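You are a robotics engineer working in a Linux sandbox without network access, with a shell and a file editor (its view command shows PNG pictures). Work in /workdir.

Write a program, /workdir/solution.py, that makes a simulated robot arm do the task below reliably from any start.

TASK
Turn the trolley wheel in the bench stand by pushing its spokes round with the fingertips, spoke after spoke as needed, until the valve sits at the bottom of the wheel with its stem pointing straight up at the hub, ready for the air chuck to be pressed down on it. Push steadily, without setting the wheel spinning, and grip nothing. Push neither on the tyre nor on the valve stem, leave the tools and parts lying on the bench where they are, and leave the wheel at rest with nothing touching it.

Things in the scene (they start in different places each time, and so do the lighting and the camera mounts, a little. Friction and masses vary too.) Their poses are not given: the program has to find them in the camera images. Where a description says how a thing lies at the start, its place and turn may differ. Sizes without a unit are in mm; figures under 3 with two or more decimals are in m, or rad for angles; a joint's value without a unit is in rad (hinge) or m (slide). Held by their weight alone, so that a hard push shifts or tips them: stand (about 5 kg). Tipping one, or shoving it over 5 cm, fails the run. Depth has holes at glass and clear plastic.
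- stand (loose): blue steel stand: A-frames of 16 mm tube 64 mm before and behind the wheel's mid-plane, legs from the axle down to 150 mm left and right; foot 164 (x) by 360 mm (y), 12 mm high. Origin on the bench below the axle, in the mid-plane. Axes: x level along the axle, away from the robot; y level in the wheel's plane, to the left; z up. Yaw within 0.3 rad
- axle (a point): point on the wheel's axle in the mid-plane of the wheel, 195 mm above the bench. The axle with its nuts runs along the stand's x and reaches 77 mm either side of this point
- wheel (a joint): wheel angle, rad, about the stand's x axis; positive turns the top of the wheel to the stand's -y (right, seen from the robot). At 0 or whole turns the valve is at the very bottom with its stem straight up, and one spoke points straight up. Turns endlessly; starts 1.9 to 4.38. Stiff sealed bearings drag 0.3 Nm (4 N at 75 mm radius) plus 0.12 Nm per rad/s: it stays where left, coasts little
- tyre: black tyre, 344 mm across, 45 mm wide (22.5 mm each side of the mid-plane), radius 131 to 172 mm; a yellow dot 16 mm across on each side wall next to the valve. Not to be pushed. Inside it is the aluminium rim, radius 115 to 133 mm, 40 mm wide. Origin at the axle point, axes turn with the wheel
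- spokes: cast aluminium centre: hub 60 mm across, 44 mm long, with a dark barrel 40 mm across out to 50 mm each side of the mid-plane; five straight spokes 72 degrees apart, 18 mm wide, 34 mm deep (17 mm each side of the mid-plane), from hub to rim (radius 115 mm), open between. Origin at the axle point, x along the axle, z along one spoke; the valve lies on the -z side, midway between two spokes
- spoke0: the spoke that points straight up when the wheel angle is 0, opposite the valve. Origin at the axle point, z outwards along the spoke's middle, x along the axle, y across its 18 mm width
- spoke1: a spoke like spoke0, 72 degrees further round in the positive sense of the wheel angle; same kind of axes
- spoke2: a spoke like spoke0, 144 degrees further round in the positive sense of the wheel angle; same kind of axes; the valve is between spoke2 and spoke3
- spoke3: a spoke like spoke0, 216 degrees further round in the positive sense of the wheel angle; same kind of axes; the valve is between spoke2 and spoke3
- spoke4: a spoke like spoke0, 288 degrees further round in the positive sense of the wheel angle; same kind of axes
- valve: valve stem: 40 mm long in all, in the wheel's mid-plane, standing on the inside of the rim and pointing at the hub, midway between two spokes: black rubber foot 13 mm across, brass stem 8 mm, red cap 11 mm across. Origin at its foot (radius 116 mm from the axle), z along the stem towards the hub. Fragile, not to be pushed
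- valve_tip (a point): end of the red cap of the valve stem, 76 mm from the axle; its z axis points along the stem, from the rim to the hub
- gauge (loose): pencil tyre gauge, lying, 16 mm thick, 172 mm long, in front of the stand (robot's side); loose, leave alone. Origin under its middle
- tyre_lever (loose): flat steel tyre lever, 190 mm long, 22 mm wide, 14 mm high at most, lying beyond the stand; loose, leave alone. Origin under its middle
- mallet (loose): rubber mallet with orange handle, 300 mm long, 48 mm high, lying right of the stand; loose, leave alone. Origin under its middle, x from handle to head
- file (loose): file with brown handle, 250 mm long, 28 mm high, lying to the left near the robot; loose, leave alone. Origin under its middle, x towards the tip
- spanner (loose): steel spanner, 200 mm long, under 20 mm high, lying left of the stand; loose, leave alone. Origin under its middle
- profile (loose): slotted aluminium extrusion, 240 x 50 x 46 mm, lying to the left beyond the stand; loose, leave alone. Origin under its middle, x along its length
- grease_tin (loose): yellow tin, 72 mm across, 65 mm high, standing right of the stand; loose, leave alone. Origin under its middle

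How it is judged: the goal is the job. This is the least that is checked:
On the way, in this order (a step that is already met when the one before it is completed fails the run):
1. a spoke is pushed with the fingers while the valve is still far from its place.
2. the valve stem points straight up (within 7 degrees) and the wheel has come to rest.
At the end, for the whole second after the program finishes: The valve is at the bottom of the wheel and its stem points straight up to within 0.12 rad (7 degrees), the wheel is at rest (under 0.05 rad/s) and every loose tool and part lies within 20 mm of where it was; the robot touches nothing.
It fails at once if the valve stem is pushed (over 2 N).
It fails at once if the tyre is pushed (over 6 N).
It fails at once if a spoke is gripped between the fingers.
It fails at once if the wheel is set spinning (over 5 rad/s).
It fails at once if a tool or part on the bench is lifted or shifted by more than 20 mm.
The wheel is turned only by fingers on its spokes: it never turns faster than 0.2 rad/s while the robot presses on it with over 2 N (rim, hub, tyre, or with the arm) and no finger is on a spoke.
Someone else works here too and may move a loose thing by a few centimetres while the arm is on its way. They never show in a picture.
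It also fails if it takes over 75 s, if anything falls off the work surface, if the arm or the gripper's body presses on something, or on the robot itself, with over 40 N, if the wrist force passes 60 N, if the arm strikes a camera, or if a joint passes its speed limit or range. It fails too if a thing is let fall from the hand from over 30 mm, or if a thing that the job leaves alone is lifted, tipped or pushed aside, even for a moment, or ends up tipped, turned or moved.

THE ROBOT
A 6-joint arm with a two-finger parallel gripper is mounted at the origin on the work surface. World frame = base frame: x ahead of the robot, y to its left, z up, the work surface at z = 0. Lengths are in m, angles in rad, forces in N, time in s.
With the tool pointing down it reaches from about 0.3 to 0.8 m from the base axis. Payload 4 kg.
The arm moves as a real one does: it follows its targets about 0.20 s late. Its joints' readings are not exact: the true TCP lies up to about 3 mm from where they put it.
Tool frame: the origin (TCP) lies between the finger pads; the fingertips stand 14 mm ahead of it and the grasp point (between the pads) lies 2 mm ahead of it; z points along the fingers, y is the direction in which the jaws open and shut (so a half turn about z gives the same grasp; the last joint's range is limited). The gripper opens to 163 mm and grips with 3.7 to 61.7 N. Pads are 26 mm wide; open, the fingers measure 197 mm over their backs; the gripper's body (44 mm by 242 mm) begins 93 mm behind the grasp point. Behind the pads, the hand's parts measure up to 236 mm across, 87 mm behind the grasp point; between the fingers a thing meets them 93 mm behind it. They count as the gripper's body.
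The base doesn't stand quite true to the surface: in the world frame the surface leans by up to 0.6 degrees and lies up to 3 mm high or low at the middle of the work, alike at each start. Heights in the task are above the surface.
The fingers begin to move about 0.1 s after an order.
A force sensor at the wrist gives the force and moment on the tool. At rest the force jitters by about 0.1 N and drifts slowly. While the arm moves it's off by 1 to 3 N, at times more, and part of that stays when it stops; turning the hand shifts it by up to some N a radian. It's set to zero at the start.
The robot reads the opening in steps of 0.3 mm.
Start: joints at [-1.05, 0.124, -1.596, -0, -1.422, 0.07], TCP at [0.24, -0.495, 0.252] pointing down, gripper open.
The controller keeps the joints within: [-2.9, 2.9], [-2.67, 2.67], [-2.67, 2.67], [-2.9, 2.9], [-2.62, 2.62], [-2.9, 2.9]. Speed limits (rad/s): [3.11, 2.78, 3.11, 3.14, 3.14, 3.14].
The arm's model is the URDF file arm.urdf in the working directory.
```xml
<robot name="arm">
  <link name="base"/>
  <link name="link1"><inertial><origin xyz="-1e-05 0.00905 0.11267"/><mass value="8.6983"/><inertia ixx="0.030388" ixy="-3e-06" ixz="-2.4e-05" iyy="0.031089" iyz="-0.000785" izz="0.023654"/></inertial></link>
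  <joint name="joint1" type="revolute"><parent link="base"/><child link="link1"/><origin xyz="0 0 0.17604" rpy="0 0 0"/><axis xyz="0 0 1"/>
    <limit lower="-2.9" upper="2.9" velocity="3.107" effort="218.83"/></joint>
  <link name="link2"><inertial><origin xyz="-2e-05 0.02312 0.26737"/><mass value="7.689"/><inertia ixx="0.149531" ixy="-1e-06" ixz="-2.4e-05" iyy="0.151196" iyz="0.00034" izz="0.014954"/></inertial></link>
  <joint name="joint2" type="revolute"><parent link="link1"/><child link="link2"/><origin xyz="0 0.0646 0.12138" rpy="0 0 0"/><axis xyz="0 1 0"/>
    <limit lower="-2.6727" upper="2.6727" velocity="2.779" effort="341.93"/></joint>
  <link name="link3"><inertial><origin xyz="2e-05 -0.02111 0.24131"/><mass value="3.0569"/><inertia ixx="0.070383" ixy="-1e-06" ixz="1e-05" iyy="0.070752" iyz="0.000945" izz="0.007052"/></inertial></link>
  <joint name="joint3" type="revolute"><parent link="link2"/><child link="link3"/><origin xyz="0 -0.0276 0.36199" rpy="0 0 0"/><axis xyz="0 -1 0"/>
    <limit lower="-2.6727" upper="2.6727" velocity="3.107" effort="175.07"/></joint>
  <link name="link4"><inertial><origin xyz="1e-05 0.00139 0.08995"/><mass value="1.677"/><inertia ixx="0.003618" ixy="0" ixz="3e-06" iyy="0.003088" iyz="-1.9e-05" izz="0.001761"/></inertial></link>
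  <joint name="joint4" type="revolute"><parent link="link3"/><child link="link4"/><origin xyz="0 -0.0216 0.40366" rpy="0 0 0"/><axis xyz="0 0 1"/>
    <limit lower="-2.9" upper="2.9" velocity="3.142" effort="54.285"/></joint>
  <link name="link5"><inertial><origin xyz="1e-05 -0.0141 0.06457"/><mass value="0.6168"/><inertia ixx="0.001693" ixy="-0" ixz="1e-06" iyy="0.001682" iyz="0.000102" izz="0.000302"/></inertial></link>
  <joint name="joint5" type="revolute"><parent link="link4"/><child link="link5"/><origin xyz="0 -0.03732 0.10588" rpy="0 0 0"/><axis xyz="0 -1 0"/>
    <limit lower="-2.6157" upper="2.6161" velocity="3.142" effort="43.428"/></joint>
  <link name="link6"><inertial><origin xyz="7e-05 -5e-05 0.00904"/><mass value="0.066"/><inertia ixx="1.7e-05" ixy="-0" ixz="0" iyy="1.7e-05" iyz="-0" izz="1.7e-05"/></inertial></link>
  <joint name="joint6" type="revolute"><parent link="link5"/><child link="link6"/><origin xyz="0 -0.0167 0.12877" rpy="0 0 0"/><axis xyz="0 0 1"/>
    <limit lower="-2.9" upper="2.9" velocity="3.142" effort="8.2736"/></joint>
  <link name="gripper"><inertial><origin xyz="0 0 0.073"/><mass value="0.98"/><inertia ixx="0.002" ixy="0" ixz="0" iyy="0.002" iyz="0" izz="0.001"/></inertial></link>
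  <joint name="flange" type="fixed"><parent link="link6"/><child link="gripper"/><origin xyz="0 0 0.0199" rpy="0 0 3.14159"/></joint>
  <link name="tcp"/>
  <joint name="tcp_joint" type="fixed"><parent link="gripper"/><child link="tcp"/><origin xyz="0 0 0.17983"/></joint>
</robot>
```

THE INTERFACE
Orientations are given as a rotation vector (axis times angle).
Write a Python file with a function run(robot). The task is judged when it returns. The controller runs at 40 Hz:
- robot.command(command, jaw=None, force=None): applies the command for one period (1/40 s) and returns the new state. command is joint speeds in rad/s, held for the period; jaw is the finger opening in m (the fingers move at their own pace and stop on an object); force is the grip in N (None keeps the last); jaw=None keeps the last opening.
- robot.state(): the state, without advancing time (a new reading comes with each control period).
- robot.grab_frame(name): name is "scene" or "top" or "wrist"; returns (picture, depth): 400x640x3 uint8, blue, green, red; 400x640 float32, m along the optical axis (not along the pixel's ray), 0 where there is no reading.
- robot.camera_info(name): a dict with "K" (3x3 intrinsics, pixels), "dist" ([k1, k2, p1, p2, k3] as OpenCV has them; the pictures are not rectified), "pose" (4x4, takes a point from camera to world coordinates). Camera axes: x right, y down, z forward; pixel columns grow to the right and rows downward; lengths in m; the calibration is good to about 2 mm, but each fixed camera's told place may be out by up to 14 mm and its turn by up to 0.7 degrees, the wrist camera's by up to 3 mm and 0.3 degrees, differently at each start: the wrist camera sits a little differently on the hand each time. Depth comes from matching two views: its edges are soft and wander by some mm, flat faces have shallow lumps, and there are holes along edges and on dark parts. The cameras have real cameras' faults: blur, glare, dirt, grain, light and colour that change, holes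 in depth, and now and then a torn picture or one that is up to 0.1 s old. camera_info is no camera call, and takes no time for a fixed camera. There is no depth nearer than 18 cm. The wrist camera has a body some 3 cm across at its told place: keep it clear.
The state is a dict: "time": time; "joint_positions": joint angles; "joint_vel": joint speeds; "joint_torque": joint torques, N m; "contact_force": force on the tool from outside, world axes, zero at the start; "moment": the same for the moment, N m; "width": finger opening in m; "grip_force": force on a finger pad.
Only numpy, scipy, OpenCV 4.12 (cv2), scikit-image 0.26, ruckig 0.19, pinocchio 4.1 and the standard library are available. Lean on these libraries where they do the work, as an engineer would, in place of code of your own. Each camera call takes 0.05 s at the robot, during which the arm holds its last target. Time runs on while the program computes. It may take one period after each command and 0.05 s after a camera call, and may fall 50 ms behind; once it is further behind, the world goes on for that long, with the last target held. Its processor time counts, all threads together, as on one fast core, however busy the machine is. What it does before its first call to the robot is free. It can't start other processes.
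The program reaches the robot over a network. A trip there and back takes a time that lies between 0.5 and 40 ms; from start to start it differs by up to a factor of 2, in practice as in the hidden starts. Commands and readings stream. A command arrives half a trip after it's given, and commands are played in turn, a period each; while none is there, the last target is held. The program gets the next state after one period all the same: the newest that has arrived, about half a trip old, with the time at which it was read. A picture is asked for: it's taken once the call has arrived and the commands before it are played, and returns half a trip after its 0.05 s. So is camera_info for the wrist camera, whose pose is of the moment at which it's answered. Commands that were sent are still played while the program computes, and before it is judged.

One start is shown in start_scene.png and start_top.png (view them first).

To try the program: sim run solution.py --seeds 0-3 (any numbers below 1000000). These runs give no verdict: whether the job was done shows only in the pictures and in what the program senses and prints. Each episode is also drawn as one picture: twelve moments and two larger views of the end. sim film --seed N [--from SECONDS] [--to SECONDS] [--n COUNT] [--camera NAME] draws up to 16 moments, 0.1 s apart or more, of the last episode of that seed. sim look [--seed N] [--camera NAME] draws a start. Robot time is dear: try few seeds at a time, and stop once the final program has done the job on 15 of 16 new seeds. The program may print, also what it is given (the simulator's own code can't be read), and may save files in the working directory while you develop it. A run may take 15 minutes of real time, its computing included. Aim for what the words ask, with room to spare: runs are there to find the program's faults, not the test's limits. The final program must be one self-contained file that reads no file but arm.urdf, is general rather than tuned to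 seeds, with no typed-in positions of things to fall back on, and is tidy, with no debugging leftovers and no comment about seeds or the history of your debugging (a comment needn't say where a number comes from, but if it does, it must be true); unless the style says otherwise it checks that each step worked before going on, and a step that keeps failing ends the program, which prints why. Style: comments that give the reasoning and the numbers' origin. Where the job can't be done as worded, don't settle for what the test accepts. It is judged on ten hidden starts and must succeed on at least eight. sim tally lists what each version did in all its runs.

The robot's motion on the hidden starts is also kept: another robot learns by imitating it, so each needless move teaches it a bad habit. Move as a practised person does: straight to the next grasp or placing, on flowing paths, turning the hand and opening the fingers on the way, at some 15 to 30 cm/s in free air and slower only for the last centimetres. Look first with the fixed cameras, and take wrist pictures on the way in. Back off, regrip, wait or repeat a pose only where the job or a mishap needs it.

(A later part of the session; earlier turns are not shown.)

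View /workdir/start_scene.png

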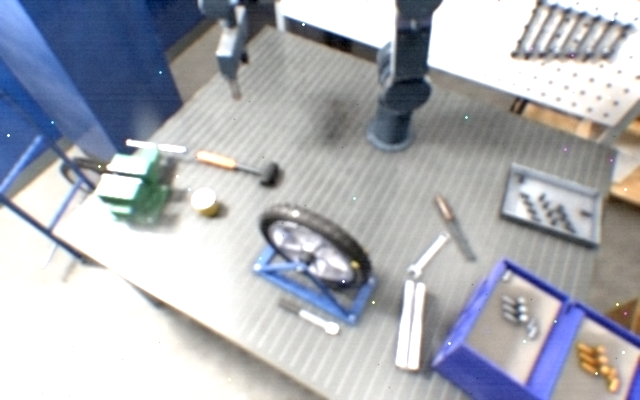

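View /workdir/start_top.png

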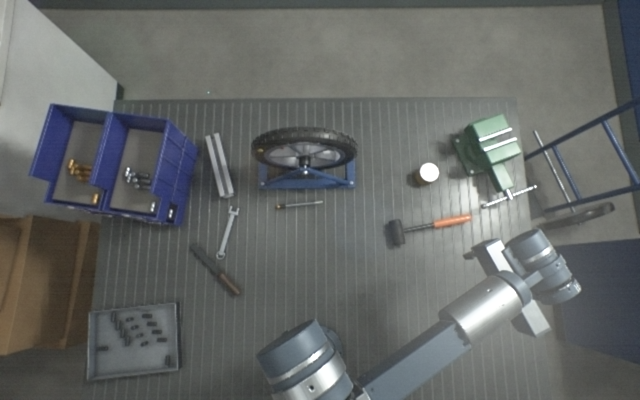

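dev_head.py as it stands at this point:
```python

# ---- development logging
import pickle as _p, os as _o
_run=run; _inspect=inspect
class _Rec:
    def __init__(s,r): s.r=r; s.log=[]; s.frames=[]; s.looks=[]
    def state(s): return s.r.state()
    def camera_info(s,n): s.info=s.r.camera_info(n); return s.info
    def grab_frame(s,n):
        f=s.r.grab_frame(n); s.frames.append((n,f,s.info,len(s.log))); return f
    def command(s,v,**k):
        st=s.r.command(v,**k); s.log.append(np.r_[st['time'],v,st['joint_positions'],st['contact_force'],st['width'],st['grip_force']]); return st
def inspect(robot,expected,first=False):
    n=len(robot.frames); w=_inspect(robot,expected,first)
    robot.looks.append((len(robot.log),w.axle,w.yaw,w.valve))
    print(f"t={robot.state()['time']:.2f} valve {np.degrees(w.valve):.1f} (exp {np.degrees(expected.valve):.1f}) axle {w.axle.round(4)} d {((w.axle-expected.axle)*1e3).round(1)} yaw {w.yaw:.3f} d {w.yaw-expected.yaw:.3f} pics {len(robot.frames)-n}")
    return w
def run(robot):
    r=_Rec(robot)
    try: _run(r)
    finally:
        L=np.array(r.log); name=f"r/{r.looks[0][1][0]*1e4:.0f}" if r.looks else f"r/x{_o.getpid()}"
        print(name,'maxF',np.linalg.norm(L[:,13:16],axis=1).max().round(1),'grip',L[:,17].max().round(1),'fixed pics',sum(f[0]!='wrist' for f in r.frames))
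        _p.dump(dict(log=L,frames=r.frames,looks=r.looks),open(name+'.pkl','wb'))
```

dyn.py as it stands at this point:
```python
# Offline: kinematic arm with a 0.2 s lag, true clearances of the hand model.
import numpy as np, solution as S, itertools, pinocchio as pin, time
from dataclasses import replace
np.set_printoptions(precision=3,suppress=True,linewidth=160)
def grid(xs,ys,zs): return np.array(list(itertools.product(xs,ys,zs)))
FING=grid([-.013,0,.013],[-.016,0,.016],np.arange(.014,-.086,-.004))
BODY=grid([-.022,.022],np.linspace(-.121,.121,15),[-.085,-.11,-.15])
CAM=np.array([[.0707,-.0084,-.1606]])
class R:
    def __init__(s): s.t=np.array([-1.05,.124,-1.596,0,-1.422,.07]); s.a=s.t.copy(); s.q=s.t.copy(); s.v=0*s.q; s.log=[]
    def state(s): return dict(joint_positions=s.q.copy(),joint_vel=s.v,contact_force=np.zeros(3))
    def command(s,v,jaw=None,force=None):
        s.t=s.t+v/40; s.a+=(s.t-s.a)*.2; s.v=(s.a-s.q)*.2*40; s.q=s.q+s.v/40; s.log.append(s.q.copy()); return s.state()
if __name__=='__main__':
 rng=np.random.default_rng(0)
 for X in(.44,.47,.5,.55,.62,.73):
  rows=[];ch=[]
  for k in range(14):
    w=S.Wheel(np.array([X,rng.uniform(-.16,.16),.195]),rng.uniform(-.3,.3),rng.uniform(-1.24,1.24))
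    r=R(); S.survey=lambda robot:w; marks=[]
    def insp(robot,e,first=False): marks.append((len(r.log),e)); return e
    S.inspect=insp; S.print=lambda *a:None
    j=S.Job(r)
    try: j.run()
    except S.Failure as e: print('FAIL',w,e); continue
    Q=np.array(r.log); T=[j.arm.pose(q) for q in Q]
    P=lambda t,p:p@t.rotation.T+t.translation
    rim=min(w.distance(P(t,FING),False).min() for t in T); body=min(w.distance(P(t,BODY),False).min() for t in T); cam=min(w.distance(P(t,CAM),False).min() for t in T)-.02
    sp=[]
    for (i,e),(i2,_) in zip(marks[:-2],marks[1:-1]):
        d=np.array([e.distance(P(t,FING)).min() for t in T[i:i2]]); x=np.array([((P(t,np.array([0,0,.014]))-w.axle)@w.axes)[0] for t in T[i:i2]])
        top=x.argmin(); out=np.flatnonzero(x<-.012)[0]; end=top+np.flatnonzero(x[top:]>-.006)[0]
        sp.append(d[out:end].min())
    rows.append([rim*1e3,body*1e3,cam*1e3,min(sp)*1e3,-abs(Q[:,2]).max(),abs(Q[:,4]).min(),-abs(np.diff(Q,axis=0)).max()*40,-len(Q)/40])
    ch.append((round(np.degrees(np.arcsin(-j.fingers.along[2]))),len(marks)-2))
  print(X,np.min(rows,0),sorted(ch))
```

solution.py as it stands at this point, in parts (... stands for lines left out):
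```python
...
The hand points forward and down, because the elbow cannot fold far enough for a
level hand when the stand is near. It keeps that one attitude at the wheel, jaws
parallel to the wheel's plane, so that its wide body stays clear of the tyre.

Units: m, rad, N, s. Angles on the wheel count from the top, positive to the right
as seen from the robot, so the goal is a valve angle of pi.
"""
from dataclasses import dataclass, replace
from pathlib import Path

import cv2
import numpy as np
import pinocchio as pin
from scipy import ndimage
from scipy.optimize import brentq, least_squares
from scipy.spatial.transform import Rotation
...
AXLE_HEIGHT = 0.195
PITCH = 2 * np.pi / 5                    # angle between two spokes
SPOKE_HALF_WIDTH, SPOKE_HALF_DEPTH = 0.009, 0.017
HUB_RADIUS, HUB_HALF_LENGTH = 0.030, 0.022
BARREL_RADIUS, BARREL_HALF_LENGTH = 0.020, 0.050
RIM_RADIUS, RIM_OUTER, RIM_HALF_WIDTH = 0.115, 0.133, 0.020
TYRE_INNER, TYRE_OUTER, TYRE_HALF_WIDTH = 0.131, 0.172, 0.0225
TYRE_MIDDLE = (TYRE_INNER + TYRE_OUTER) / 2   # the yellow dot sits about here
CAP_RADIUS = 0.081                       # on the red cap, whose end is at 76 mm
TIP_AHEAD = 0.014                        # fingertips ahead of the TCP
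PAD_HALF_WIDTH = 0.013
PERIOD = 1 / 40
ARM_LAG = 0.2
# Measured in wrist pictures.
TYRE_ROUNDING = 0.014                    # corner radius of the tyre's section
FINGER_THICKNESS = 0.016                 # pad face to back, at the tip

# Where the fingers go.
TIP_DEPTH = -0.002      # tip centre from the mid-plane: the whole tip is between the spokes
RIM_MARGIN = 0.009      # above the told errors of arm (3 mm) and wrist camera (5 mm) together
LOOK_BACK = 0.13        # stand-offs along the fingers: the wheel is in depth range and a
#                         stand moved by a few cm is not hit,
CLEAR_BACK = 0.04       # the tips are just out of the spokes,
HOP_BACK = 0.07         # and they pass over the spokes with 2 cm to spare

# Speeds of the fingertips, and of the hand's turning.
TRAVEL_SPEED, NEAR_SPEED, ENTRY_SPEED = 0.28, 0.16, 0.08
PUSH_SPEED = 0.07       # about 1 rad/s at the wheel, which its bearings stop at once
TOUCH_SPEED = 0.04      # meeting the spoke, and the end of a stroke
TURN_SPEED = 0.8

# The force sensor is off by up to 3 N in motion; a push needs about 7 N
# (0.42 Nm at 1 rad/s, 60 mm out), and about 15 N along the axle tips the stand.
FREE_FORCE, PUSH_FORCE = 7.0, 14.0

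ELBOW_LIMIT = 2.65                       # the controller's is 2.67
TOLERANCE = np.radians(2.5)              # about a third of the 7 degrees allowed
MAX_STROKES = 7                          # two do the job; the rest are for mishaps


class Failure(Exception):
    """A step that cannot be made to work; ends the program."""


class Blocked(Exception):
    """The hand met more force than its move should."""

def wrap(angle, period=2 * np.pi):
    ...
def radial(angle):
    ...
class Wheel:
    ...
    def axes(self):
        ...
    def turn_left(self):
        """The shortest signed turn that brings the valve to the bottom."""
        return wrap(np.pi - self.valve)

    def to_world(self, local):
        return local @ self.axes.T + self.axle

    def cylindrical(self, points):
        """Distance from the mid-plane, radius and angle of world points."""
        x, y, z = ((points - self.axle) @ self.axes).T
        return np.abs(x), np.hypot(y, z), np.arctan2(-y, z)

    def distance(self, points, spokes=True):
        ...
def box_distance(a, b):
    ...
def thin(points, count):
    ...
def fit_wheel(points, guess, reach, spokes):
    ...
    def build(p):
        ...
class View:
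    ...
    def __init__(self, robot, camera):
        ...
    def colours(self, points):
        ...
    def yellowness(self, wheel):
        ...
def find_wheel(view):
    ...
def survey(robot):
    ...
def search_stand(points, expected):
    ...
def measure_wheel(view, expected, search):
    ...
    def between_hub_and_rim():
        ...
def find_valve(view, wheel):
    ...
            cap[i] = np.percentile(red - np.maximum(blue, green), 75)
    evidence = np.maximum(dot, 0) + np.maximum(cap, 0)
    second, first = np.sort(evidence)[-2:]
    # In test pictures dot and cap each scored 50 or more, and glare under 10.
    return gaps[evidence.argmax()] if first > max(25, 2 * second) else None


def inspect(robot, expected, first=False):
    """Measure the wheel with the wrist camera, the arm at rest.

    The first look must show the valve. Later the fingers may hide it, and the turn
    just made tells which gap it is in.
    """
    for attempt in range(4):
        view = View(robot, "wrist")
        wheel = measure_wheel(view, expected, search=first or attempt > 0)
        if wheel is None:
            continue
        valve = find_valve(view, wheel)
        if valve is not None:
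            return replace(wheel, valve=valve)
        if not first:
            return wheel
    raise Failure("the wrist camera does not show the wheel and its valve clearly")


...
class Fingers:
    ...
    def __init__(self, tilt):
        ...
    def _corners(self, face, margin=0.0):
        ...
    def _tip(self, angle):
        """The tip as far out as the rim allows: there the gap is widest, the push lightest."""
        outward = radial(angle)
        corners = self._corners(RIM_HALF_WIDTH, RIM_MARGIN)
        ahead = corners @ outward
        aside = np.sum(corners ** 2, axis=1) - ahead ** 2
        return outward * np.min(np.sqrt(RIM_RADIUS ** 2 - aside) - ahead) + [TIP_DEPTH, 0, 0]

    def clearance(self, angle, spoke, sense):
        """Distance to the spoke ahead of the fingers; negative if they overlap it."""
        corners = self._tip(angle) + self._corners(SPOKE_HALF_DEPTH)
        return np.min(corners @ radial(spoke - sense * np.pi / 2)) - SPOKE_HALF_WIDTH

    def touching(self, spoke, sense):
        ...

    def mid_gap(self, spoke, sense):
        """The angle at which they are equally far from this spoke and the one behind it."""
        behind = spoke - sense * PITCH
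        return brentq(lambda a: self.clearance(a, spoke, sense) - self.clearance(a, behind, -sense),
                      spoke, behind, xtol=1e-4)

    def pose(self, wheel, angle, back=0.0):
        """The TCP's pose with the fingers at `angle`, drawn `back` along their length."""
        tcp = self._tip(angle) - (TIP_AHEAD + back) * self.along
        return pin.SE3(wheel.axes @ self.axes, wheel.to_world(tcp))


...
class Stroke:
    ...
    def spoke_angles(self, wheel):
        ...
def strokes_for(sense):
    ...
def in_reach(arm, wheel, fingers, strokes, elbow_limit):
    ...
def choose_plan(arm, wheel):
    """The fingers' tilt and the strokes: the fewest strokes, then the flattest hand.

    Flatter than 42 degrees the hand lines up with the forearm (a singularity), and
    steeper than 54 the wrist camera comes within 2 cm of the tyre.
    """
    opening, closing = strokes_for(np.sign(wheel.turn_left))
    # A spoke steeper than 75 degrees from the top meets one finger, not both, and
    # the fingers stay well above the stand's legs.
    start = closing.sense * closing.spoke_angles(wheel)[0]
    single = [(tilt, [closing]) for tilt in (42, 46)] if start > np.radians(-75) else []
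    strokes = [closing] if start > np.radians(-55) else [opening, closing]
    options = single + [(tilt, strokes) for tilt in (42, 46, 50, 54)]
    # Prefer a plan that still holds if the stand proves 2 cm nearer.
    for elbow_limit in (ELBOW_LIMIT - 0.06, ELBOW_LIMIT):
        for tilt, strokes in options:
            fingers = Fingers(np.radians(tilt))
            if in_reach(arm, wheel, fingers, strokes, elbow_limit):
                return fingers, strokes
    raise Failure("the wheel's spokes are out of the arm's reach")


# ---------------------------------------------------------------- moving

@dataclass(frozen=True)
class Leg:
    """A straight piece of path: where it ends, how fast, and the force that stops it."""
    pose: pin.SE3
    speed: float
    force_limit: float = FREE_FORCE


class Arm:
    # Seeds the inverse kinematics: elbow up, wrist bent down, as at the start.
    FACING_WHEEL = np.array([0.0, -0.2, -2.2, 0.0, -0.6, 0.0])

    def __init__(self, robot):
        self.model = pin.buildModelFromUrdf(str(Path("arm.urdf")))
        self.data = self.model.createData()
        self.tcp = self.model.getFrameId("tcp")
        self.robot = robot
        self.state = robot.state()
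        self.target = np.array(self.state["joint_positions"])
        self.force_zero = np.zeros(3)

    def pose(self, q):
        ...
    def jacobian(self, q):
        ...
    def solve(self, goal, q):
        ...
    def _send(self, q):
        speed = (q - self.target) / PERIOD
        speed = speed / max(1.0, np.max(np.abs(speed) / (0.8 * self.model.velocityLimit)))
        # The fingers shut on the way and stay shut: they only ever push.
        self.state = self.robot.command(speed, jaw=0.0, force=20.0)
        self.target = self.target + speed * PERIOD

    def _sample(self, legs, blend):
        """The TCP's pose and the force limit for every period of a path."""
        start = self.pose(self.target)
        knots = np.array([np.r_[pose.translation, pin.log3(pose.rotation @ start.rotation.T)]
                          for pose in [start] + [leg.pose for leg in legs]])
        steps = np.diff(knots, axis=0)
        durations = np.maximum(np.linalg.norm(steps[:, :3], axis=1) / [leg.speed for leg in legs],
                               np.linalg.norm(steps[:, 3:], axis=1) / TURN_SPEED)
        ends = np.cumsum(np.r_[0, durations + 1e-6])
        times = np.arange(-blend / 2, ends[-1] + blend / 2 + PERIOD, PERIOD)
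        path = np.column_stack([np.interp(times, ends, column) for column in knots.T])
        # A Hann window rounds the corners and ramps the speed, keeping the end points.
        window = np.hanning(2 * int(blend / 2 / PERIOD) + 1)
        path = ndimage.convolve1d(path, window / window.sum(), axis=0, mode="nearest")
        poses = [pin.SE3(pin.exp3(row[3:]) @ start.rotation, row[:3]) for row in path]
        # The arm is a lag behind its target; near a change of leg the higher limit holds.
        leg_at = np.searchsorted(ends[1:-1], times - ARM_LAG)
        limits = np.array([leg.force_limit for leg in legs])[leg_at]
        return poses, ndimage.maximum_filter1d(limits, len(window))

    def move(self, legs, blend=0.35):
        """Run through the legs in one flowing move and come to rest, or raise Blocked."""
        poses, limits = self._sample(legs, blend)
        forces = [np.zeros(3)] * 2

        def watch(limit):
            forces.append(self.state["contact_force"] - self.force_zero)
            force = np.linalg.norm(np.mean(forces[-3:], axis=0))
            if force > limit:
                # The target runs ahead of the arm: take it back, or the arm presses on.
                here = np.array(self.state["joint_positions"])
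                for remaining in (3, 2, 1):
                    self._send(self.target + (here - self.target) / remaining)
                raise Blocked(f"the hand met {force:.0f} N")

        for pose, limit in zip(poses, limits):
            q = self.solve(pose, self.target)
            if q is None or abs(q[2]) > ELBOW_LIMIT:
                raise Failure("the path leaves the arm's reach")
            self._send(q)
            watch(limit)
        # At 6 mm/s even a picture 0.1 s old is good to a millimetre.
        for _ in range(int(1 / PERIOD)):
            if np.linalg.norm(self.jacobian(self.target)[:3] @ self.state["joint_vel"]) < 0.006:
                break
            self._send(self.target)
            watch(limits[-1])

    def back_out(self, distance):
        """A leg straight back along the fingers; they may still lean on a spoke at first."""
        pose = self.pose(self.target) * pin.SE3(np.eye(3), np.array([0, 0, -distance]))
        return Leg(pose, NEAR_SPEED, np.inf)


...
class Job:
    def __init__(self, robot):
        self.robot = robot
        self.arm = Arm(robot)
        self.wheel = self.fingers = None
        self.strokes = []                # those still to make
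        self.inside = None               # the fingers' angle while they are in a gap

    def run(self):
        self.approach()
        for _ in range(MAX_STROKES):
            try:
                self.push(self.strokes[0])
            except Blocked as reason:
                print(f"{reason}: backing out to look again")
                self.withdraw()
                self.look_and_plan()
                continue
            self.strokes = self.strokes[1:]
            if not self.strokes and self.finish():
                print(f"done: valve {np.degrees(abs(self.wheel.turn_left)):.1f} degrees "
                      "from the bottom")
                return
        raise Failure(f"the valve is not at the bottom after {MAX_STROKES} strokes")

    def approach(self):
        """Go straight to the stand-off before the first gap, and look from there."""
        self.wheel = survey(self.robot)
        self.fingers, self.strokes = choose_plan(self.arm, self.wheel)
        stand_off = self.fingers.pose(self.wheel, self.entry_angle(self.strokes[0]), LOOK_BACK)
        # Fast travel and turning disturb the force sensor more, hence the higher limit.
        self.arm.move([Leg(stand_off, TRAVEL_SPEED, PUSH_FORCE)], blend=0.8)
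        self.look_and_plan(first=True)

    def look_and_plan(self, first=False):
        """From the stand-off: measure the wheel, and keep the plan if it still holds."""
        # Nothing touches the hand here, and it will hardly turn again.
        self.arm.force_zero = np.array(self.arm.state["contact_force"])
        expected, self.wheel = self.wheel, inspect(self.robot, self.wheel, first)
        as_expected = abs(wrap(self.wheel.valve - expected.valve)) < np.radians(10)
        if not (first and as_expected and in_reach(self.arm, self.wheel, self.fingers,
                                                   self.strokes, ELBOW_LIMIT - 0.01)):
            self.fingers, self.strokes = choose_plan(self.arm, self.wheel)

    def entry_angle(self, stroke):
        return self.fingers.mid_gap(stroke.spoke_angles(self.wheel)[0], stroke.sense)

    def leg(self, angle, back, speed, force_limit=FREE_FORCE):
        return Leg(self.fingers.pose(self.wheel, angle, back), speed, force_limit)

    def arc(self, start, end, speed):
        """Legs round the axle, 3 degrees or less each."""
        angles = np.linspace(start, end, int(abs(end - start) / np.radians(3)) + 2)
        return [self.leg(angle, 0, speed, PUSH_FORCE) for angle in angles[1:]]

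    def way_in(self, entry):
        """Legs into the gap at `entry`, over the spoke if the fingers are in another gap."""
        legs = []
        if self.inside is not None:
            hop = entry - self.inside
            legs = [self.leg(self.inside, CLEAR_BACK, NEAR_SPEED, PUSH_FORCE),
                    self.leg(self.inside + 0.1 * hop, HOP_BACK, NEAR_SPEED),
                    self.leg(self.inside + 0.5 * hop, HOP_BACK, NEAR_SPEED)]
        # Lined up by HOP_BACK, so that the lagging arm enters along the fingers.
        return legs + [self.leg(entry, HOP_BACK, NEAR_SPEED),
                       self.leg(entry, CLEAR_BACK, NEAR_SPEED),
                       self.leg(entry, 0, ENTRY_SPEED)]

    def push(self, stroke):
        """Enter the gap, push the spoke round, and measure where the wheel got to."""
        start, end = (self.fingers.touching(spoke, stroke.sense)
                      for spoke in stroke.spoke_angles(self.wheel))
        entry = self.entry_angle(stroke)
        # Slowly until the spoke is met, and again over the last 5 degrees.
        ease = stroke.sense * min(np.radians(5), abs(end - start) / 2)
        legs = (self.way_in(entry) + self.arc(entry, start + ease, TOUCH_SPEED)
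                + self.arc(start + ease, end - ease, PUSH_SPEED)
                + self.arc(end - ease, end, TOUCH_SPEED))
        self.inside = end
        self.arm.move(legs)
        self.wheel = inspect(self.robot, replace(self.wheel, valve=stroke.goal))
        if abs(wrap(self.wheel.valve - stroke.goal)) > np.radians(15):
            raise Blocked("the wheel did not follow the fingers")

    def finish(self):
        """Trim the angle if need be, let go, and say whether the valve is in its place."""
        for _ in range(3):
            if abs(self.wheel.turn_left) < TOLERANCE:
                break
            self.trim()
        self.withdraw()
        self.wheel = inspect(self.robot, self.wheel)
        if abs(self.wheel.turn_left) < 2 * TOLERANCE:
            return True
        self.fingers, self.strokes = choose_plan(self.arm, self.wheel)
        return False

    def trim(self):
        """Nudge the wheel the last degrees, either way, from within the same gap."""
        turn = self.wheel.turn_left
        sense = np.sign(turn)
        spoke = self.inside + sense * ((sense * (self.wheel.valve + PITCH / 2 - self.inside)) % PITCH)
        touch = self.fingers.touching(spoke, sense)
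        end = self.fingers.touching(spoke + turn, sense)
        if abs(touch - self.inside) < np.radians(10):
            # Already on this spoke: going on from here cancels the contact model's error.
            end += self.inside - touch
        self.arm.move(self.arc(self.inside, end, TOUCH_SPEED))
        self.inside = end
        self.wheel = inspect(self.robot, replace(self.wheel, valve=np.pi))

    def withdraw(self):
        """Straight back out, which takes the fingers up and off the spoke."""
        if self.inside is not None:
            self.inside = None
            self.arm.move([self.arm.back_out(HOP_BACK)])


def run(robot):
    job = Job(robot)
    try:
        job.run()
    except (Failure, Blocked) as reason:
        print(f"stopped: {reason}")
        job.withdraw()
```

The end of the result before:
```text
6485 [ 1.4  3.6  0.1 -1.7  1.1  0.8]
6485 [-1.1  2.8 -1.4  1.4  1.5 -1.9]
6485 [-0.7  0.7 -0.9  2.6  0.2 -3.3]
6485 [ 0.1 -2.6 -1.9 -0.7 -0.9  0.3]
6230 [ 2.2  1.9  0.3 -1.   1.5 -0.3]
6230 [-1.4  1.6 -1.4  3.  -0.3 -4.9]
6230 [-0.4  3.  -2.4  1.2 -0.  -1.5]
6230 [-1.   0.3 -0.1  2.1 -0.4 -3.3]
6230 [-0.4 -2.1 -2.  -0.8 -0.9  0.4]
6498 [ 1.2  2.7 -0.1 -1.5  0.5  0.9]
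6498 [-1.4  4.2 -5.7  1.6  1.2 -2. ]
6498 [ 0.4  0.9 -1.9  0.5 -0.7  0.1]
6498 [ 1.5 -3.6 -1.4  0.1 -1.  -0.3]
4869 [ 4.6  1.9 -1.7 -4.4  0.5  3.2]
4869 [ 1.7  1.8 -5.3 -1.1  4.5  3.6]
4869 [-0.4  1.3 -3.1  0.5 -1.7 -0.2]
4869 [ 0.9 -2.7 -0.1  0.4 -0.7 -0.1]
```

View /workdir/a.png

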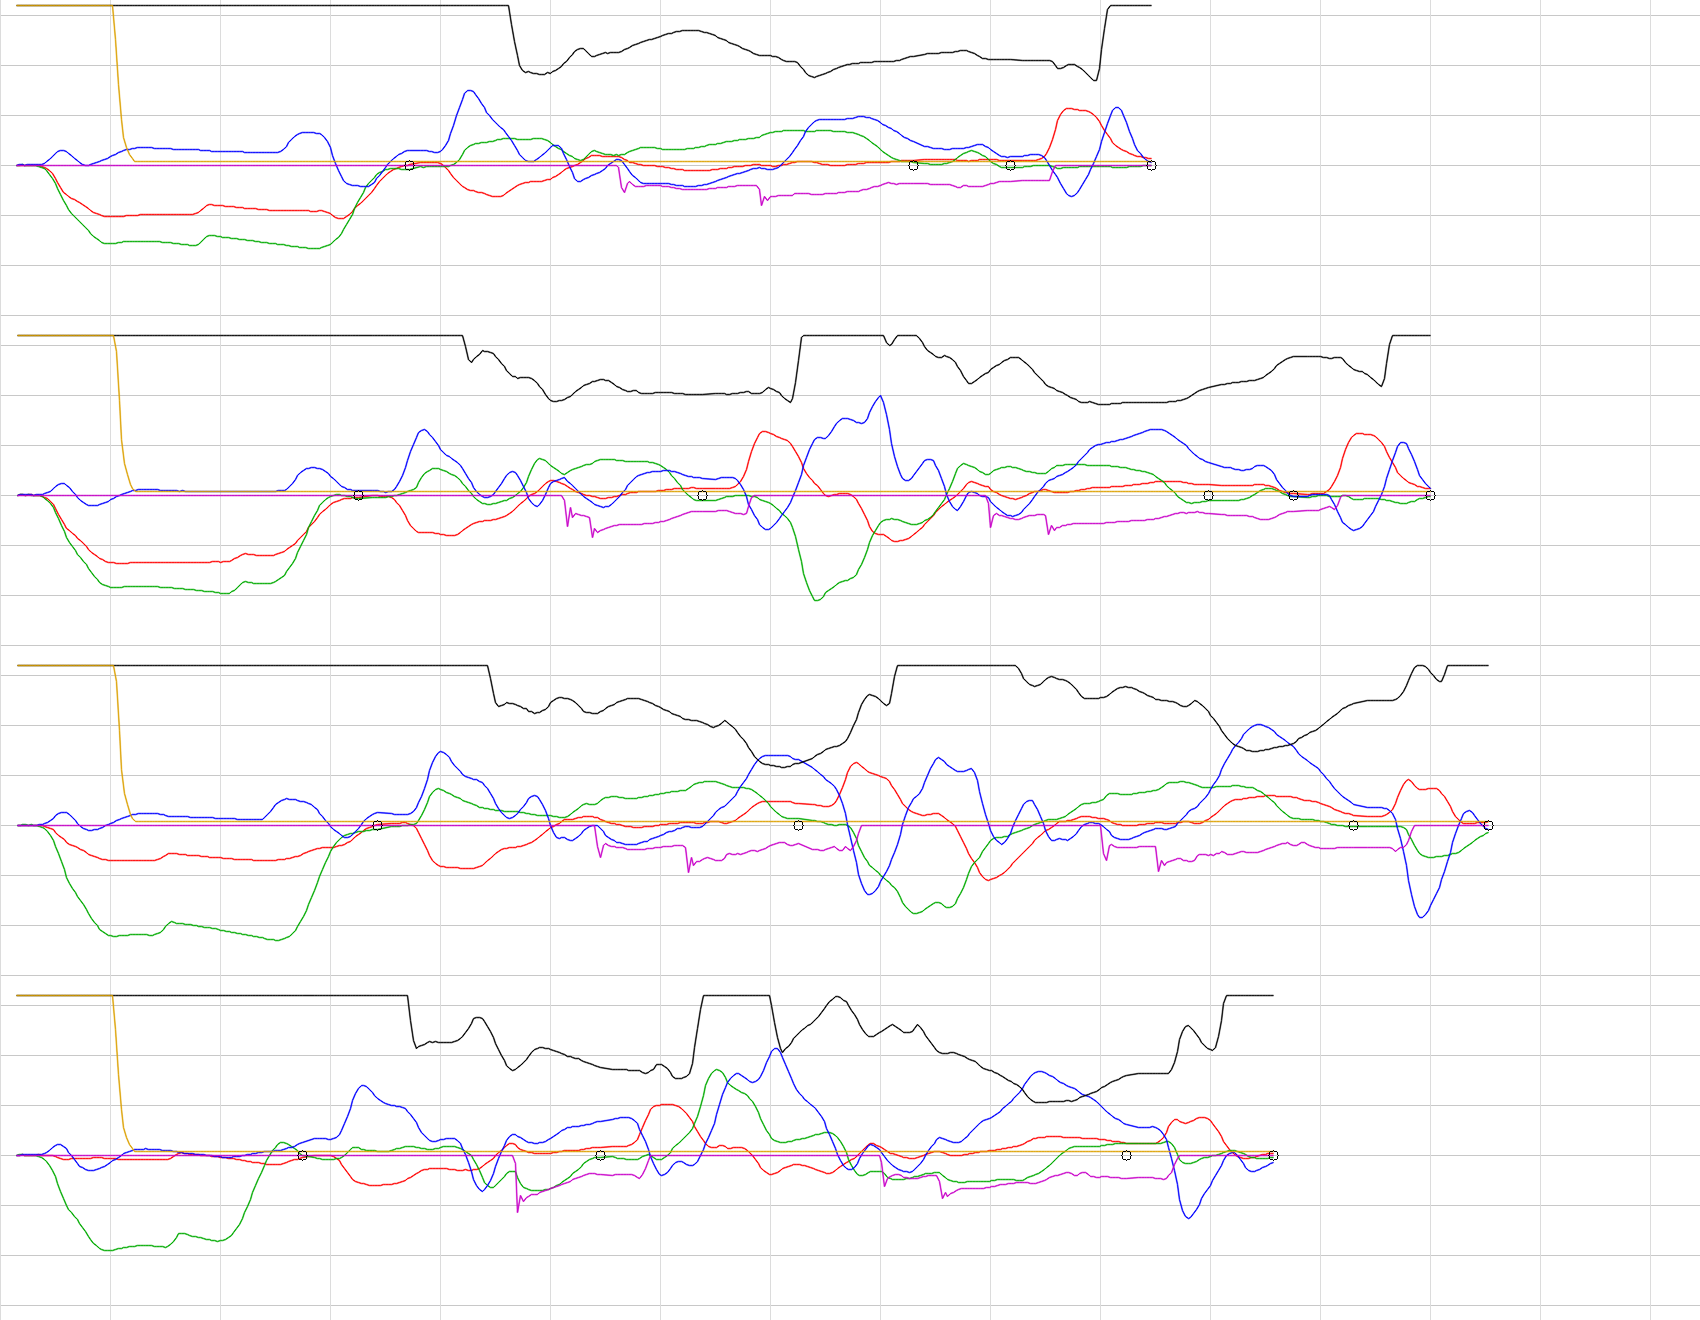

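```bash
cd /workdir; cat > id.py <<'E'
import pickle,numpy as np,glob
from scipy.signal import lfilter
from scipy.optimize import least_squares
for n in glob.glob('r/*.pkl'):
    o=pickle.load(open(n,'rb'));L=o['log'][:o['looks'][0][0]]
    u=np.cumsum(L[:,1:7],0)/40;y=L[:,7:13]-L[0,7:13];k=np.arange(len(u))
    def m(p,j):
        x=np.interp(k-p[0],k,u[:,j])
        for a in p[1:]: x=lfilter([a],[1,a-1],x)
        return x
    r=least_squares(lambda p:np.concatenate([m(p,j)-y[:,j] for j in range(6)]),[1.5,.2,.5],bounds=([0,.05,.05],[8,1,1]))
    print(n,r.x.round(3),(r.x[0]+sum(1/r.x[1:]-1))/40,r.fun.std())
E
python id.py
```

```text
r/6485.pkl [4.179 0.326 0.326] 0.2077914618196878 0.0024720144012315313
r/6230.pkl [4.611 0.336 0.336] 0.21409655361118154 0.001977955045695956
r/6498.pkl [4.253 0.313 0.313] 0.21586829723942058 0.002438132114421889
r/4869.pkl [3.818 0.31  0.31 ] 0.20656396723066991 0.002143584976203651
```

```bash
cd /workdir; python - <<'E'
s=open('solution.py').read()
def rep(a,b):
    global s
    assert s.count(a)==1,(a,s.count(a)); s=s.replace(a,b)
def between(a,b,new):
    global s
    i=s.index(a); j=s.index(b,i); s=s[:i]+new+s[j:]
rep("from dataclasses import dataclass, replace\nfrom pathlib import Path\n","from collections import deque\nfrom dataclasses import dataclass, replace\n")
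rep('str(Path("arm.urdf"))','"arm.urdf"')
between("# Where the fingers go.","class Failure",'''# Where the fingers go.
TIP_DEPTH = -0.002      # tip centre from the mid-plane: the whole tip is between the spokes
RIM_MARGIN = 0.009      # above the told errors of arm (3 mm) and wrist camera (5 mm) together

# Stand-offs, measured back along the fingers.
LOOK_BACK = 0.13        # the wheel is in depth range, and a stand moved by 4 cm is not hit
HOP_BACK = 0.07         # the tips pass over the spokes with about 2 cm to spare
CLEAR_BACK = 0.04       # the tips are just out of the spokes

# Speeds of the fingertips (m/s): in free air, near the wheel, into a gap, up to a spoke.
TRAVEL_SPEED, NEAR_SPEED, ENTRY_SPEED, TOUCH_SPEED = 0.28, 0.16, 0.08, 0.04
HAND_RATE = 0.8         # rad/s, the hand's turning
WHEEL_RATE = 0.9        # rad/s, far below the 5 that counts as spinning

# The force sensor is off by up to 3 N in motion. A push takes up to 8 N (0.41 Nm at
# WHEEL_RATE, 50 mm out), plus friction, and briefly more as the wheel gets going.
FREE_FORCE, PUSH_FORCE = 8.0, 18.0

ELBOW_LIMIT = 2.66                       # the controller's is 2.67
TOLERANCE = np.radians(3)                # under half of the 7 degrees allowed
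MAX_STROKES = 7                          # two do the job; the rest are for mishaps


''')
between("    def clearance(self","    def pose(self, wheel",'''    def clearance(self, tip, spoke, sense):
        """Distance to the spoke ahead of the fingers; negative if they overlap it."""
        corners = tip + self._corners(SPOKE_HALF_DEPTH)
        return np.min(corners @ radial(spoke - sense * np.pi / 2)) - SPOKE_HALF_WIDTH

    def touching(self, spoke, sense, slack=0.0):
        """The angle at which the fingers touch a spoke from behind, or are `slack` short."""
        return brentq(lambda angle: self.clearance(self._tip(angle), spoke, sense) - slack,
                      spoke, spoke - sense * PITCH, xtol=1e-4)

    def mid_gap(self, spoke, sense):
        """The angle at which they are equally far from this spoke and the one behind it."""
        behind = spoke - sense * PITCH

        def imbalance(angle):
            tip = self._tip(angle)
            return self.clearance(tip, spoke, sense) - self.clearance(tip, behind, -sense)

        return brentq(imbalance, spoke, behind, xtol=1e-4)

''')
rep("(ELBOW_LIMIT - 0.06, ELBOW_LIMIT)","(ELBOW_LIMIT - 0.07, ELBOW_LIMIT - 0.02)")
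rep("ELBOW_LIMIT - 0.01","ELBOW_LIMIT - 0.02")
rep("/ TURN_SPEED","/ HAND_RATE")
rep('''class Arm:
''','''class StictionCompensator:
    """Offsets the joint targets by most of the distance that friction holds the arm back.

    Left alone, the arm sticks where a joint reverses and strays by up to 10 mm, which
    is more than the rim's margin. The part of its lag that is normal is modelled (four
    periods' delay and two low-pass stages, fitted to recorded moves) and not fought.
    """
    DELAY, STAGE = 4, 0.32
    GAIN, SMOOTHING = 0.7, 0.4           # a gain under 1 keeps a stuck joint from hunting

    def __init__(self, q):
        self.sent = deque([q] * self.DELAY)
        self.halfway = self.predicted = q
        self.offset = np.zeros(len(q))

    def update(self, sent, measured):
        self.sent.append(sent)
        self.halfway = self.halfway + self.STAGE * (self.sent.popleft() - self.halfway)
        self.predicted = self.predicted + self.STAGE * (self.halfway - self.predicted)
        # Clipped, so that a blocked arm is not driven ever harder.
        wanted = np.clip(self.GAIN * (self.predicted - measured), -0.015, 0.015)
        self.offset = self.offset + self.SMOOTHING * (wanted - self.offset)


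class Arm:
''')
rep('''        self.target = np.array(self.state["joint_positions"])
        self.force_zero = np.zeros(3)
''','''        self.target = np.array(self.state["joint_positions"])    # where the joints should be
        self.sent = self.target                                  # the controller's own target
        self.stiction = StictionCompensator(self.target)
        self.forces = deque([np.zeros(3)] * 10, maxlen=10)
        self.force_zero = np.zeros(3)
''')
between("    def _send","    def _sample",'''    def measured_pose(self):
        return self.pose(np.array(self.state["joint_positions"]))

    def zero_force(self):
        self.force_zero = np.mean(self.forces, axis=0)

    def _send(self, q):
        self.target = q
        speed = (q + self.stiction.offset - self.sent) / PERIOD
        speed = speed / max(1.0, np.max(np.abs(speed) / (0.8 * self.model.velocityLimit)))
        # The fingers shut on the way and stay shut: they only ever push.
        self.state = self.robot.command(speed, jaw=0.0, force=20.0)
        self.sent = self.sent + speed * PERIOD
        self.stiction.update(self.sent, self.state["joint_positions"])
        self.forces.append(np.array(self.state["contact_force"]))

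    def _watch(self, limit):
        """Stop and raise Blocked if the force, averaged over three readings, is too high."""
        force = np.linalg.norm(np.mean(list(self.forces)[-3:], axis=0) - self.force_zero)
        if force > limit:
            # The target runs ahead of the arm: take it back, or the arm presses on.
            here = np.array(self.state["joint_positions"])
            for remaining in (3, 2, 1):
                self._send(self.target + (here - self.target) / remaining)
            raise Blocked(f"the hand met {force:.0f} N")

''')
between("    def move(self","    def back_out",'''    def move(self, legs, blend=0.35):
        """Run through the legs in one flowing move; the arm trails a little when it returns."""
        for pose, limit in zip(*self._sample(legs, blend)):
            q = self.solve(pose, self.target)
            if q is None or abs(q[2]) > ELBOW_LIMIT:
                raise Failure("the path leaves the arm's reach")
            self._send(q)
            self._watch(limit)

    def settle(self):
        """Let the arm catch up. At 10 mm/s even a picture 0.1 s old is good to 1 mm."""
        jacobian = self.jacobian(self.target)[:3]
        for _ in range(int(0.8 / PERIOD)):
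            if (np.linalg.norm(jacobian @ self.state["joint_vel"]) < 0.01 and
                    np.linalg.norm(jacobian @ (self.target - self.state["joint_positions"])) < 0.002):
                return
            self._send(self.target)
            self._watch(PUSH_FORCE)

''')
between("    def run(self):","    def entry_angle",'''    def run(self):
        self.approach()
        for _ in range(MAX_STROKES):
            try:
                self.push(self.strokes.pop(0))
                if self.strokes:
                    continue
                self.trim()
            except Blocked as reason:
                print(f"{reason}: backing out to look again")
            self.withdraw()
            self.wheel = inspect(self.robot, self.wheel)
            miss = abs(self.wheel.turn_left)
            # A degree's grace, so that measuring noise does not start another stroke.
            if miss < TOLERANCE + np.radians(1):
                print(f"done: the valve is {np.degrees(miss):.1f} degrees from the bottom")
                return
            self.fingers, self.strokes = choose_plan(self.arm, self.wheel)
        raise Failure(f"the valve is not at the bottom after {MAX_STROKES} strokes")

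    def approach(self):
        """Swing in towards the first gap and measure the wheel on the way."""
        rough = self.wheel = survey(self.robot)
        self.fingers, self.strokes = choose_plan(self.arm, rough)
        entry = self.entry_angle(self.strokes[0])
        # The picture is taken while the hand still glides along its fingers: should it be
        # late, the error only makes them go a little deeper, not nearer the rim. Fast
        # travel and turning disturb the force sensor more, hence the higher force limit.
        self.arm.move([self.leg(entry, LOOK_BACK + 0.04, TRAVEL_SPEED, PUSH_FORCE),
                       self.leg(entry, LOOK_BACK, ENTRY_SPEED * 1.5, PUSH_FORCE)], blend=0.6)
        self.arm.zero_force()            # nothing touches the hand, and it has done turning
        self.wheel = inspect(self.robot, rough, first=True)
        if (abs(wrap(self.wheel.valve - rough.valve)) > np.radians(10) or not
                in_reach(self.arm, self.wheel, self.fingers, self.strokes, ELBOW_LIMIT - 0.02)):
            self.fingers, self.strokes = choose_plan(self.arm, self.wheel)

''')
between("    def arc(self","    def way_in",'''    def pushing_legs(self, start, end, sense, slack=0.0):
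        """Legs that meet a spoke gently at `start` and turn it steadily to `end`."""
        spokes, step = np.linspace(start, end, int(abs(end - start) / np.radians(5)) + 2,
                                   retstep=True)
        angles = [self.fingers.touching(spoke, sense, slack) for spoke in spokes]
        legs = [self.leg(angles[0], 0, TOUCH_SPEED, PUSH_FORCE)]
        for i, angle in enumerate(angles[1:], start=1):
            pose = self.fingers.pose(self.wheel, angle)
            length = np.linalg.norm(pose.translation - legs[-1].pose.translation)
            # Half speed over the first and last step: no knock, and no running on.
            rate = WHEEL_RATE / 2 if i in (1, len(angles) - 1) else WHEEL_RATE
            legs.append(Leg(pose, length * rate / abs(step), PUSH_FORCE))
        return legs, angles[-1]

''')
between("    def push(self","def run(robot)",'''    def push(self, stroke):
        """Enter the gap, push the spoke round, and measure where the wheel got to."""
        way_in = self.way_in(self.entry_angle(stroke))
        pushing, self.inside = self.pushing_legs(*stroke.spoke_angles(self.wheel), stroke.sense)
        self.turn(way_in + pushing, stroke.goal)

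    def trim(self):
        """If need be, nudge the wheel the last degrees, either way, from the same gap."""
        for _ in range(3):
            turn = self.wheel.turn_left
            if abs(turn) < TOLERANCE:
                return
            sense = np.sign(turn)
            spoke = self.inside + sense * (
                sense * (self.wheel.valve + PITCH / 2 - self.inside) % PITCH)
            # If the fingers are on this spoke already, what shows as a gap is the error of
            # the contact model: allow for it.
            tip = self.arm.measured_pose().act(np.array([0, 0, TIP_AHEAD]))
            slack = self.fingers.clearance(self.wheel.to_local(tip) * [0, 1, 1], spoke, sense)
            legs, self.inside = self.pushing_legs(spoke, spoke + turn, sense,
                                                  slack if abs(slack) < 0.008 else 0.0)
            self.turn(legs, np.pi)

    def turn(self, legs, goal):
        """Make a move that should bring the valve to `goal`, and check that it did."""
        try:
            self.arm.move(legs)
            self.arm.settle()
        finally:
            self.wheel = replace(self.wheel, valve=goal)
        self.wheel = inspect(self.robot, self.wheel)
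        if abs(wrap(self.wheel.valve - goal)) > np.radians(15):
            raise Blocked("the wheel did not follow the fingers")

    def withdraw(self):
        """Straight back out, which takes the fingers up and off the spoke."""
        if self.inside is not None:
            self.inside = None
            self.arm.move([self.arm.back_out(HOP_BACK)])
            self.arm.settle()


''')
rep('''    def cylindrical(self''','''    def to_local(self, points):
        return (points - self.axle) @ self.axes

    def cylindrical(self''')
rep("((points - self.axle) @ self.axes).T","self.to_local(points).T")
open('solution.py','w').write(s)
E
```

```bash
cd /workdir; python - <<'E'
s=open('solution.py').read()
def rep(a,b):
    global s
    assert s.count(a)==1,(a,s.count(a)); s=s.replace(a,b)
def between(a,b,new):
    global s
    i=s.index(a); j=s.index(b,i); s=s[:i]+new+s[j:]
rep('''    force_limit: float = FREE_FORCE

''','''    force_limit: float = FREE_FORCE
    turned: float = 0.0                  # how far the move has turned the wheel by its end

''')
rep('''        self.force_zero = np.zeros(3)
''','''        self.force_zero = np.zeros(3)
        self.leg = None                                          # the leg the hand is on
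''')
rep('''"""The TCP's pose and the force limit for every period of a path."""''','''"""The TCP's target, the hand's leg and the force limit for every period of a path."""''')
rep("return poses, ndimage.maximum_filter1d(limits, len(window))","return zip(poses, [legs[i] for i in leg_at], ndimage.maximum_filter1d(limits, len(window)))")
rep('''        for pose, limit in zip(*self._sample(legs, blend)):
''','''        for pose, leg, limit in self._sample(legs, blend):
            self.leg = leg
''')
rep("legs.append(Leg(pose, length * rate / abs(step), PUSH_FORCE))","legs.append(Leg(pose, length * rate / abs(step), PUSH_FORCE, turned=i * step))")
between("    def turn(self","    def withdraw",'''    def turn(self, legs):
        """Make a move that turns the wheel, and check that the wheel went along."""
        try:
            self.arm.move(legs)
            self.arm.settle()
        finally:
            # Also when blocked half way: the five gaps look alike, so keep count.
            self.wheel = replace(self.wheel, valve=self.wheel.valve + self.arm.leg.turned)
        expected, self.wheel = self.wheel, inspect(self.robot, self.wheel)
        if abs(wrap(self.wheel.valve - expected.valve)) > np.radians(15):
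            raise Blocked("the wheel did not follow the fingers")

''')
rep("self.turn(way_in + pushing, stroke.goal)","self.turn(way_in + pushing)")
rep("self.turn(legs, np.pi)","self.turn(legs)")
rep("        leg_at = np.searchsorted(ends[1:-1], times - ARM_LAG)\n","        leg_at = np.searchsorted(ends[1:-1], times - ARM_LAG)\n")
rep('''            self._watch(limit)

    def settle''','''            self._watch(limit)
        self.leg = legs[-1]

    def settle''')
open('solution.py','w').write(s)
h=open('dev_head.py').read()
h=h.replace("def inspect(","_fv=find_valve; _seen=[None]\ndef find_valve(v,w):\n    _seen[0]=_fv(v,w); return _seen[0]\ndef inspect(").replace("pics {len(robot.frames)-n}","pics {len(robot.frames)-n} seen {_seen[0] is not None}")
open('dev_head.py','w').write(h)
E
sed -i 's/s.a+=(s.t-s.a)\*.2; s.v=(s.a-s.q)\*.2\*40/s.d=getattr(s,"d",[s.q]*4)+[s.t]; s.a+=(s.d.pop(0)-s.a)*.32; s.v=(s.a-s.q)*.32*40/' dyn.py; python dyn.py && cat solution.py dev_head.py > dev.py && sim run dev.py --seeds 8-11
```

```text
0.44 [  3.641  19.834  20.186   3.705  -2.601   0.734  -1.868 -12.1  ] [(46, 1), (46, 2), (46, 2), (50, 1), (50, 1), (50, 1), (50, 2), (50, 2), (50, 2), (50, 2), (50, 2), (54, 1), (54, 1), (54, 2)]
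0.47 [  3.708  19.853  19.247   4.061  -2.597   0.671  -1.726 -12.4  ] [(42, 1), (42, 2), (42, 2), (46, 1), (46, 1), (46, 2), (46, 2), (46, 2), (50, 1), (50, 1), (50, 1), (50, 2), (50, 2), (54, 1)]
0.5 [ 10.747  30.568  30.04    8.325  -2.628   0.479  -1.709 -12.325] [(42, 1), (42, 1), (42, 1), (42, 1), (42, 2), (42, 2), (42, 2), (42, 2), (42, 2), (46, 1), (46, 1), (46, 1), (46, 1), (46, 1)]
0.55 [ 10.746  32.397  31.927   8.631  -2.59    0.391  -1.362 -12.85 ] [(42, 1), (42, 1), (42, 1), (42, 1), (42, 1), (42, 1), (42, 2), (42, 2), (42, 2), (42, 2), (42, 2), (42, 2), (46, 1), (46, 1)]
0.62 [ 10.814  32.508  42.518   8.624  -2.508   0.195  -1.06  -12.65 ] [(42, 1), (42, 1), (42, 1), (42, 1), (42, 1), (42, 1), (42, 1), (42, 1), (42, 1), (42, 2), (42, 2), (42, 2), (42, 2), (42, 2)]
0.73 [ 10.8    38.274  42.871   8.621  -2.281   0.192  -0.85  -12.35 ] [(42, 1), (42, 1), (42, 1), (42, 1), (42, 1), (42, 1), (42, 1), (42, 1), (42, 1), (42, 1), (42, 2), (42, 2), (42, 2), (42, 2)]
seed 8: ran (11.65 s)
  peaks (forces smoothed over 0.04 s; joint_speed as a share of its limit): {'wrist_N': 8.37, 'joint_speed': 0.29}
  printed:
    t=3.65 valve 52.1 (exp 52.0) axle [0.6483 0.0904 0.1963] d [-9.5  5.6  1.3] yaw 0.169 d 0.002 pics 1 seen True
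    t=8.36 valve 175.5 (exp 180.0) axle [0.6488 0.0883 0.1959] d [ 0.5 -2.  -0.4] yaw 0.174 d 0.005 pics 1 seen False
    t=9.14 valve 179.7 (exp 180.0) axle [0.6489 0.088  0.1952] d [ 0.1 -0.4 -0.7] yaw 0.174 d 0.000 pics 1 seen False
    t=10.34 valve 180.3 (exp 179.7) axle [0.6487 0.088  0.1952] d [-0.2  0.  -0. ] yaw 0.173 d -0.001 pics 1 seen False
    done: the valve is 0.3 degrees from the bottom
    r/6483 maxF 11.5 grip 3.9 fixed pics 2
seed 9: ran (13.79 s)
  peaks (forces smoothed over 0.04 s; joint_speed as a share of its limit): {'wrist_N': 9.26, 'joint_speed': 0.27}
  printed:
    t=3.26 valve 30.1 (exp 31.0) axle [ 0.6225 -0.0173  0.1955] d [ -2.5 -11.1   0.5] yaw 0.164 d -0.005 pics 1 seen True
    t=6.58 valve 87.7 (exp 90.0) axle [ 0.6219 -0.0173  0.1951] d [-0.7 -0.1 -0.4] yaw 0.168 d 0.004 pics 1 seen True
    t=11.28 valve 178.0 (exp 180.0) axle [ 0.6215 -0.0176  0.1946] d [-0.4 -0.2 -0.6] yaw 0.169 d 0.001 pics 1 seen False
    t=12.48 valve 178.3 (exp 178.0) axle [ 0.6214 -0.0174  0.1943] d [-0.1  0.1 -0.2] yaw 0.168 d -0.001 pics 1 seen False
    done: the valve is 1.7 degrees from the bottom
    r/6225 maxF 11.8 grip 3.9 fixed pics 2
seed 10: ran (14.82 s)
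  peaks (forces smoothed over 0.04 s; joint_speed as a share of its limit): {'wrist_N': 9.56, 'joint_speed': 0.28}
  printed:
    t=3.36 valve 1.1 (exp 2.0) axle [ 0.6503 -0.0742  0.1912] d [ 2.9 -5.4 -3.8] yaw -0.206 d 0.014 pics 1 seen True
    t=7.58 valve 89.6 (exp 90.0) axle [ 0.6478 -0.0734  0.1905] d [-2.4  0.8 -0.7] yaw -0.204 d 0.002 pics 1 seen True
    t=12.31 valve 181.4 (exp 180.0) axle [ 0.6475 -0.073   0.1904] d [-0.4  0.4 -0.2] yaw -0.203 d 0.001 pics 1 seen False
    t=13.51 valve 183.0 (exp 181.4) axle [ 0.6484 -0.0733  0.1906] d [ 0.9 -0.3  0.2] yaw -0.205 d -0.002 pics 1 seen False
    done: the valve is 3.0 degrees from the bottom
    r/6503 maxF 11.5 grip 4.0 fixed pics 2
seed 11: ran (12.77 s)
  peaks (forces smoothed over 0.04 s; joint_speed as a share of its limit): {'wrist_N': 11.26, 'joint_speed': 0.48}
  printed:
    t=2.83 valve -50.8 (exp -49.0) axle [ 0.4867 -0.0764  0.1921] d [ 9.5  0.4 -2.9] yaw -0.285 d -0.007 pics 1 seen True
    t=5.74 valve -88.1 (exp -90.0) axle [ 0.4865 -0.0743  0.1937] d [-0.3  2.1  1.7] yaw -0.283 d 0.002 pics 1 seen True
    t=10.30 valve -179.0 (exp -180.0) axle [ 0.4869 -0.0735  0.1929] d [ 0.4  0.8 -0.9] yaw -0.283 d 0.000 pics 1 seen False
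    t=11.46 valve -180.6 (exp -179.0) axle [ 0.4868 -0.0748  0.1935] d [-0.1 -1.3  0.6] yaw -0.284 d -0.001 pics 1 seen False
    done: the valve is 0.6 degrees from the bottom
    r/4867 maxF 11.7 grip 5.0 fixed pics 2
seed 8 drawn, picture: /workdir/pics/film_28_8.png
seed 9 drawn, picture: /workdir/pics/film_28_9.png
seed 10 drawn, picture: /workdir/pics/film_28_10.png
seed 11 drawn, picture: /workdir/pics/film_28_11.png
4 run
```

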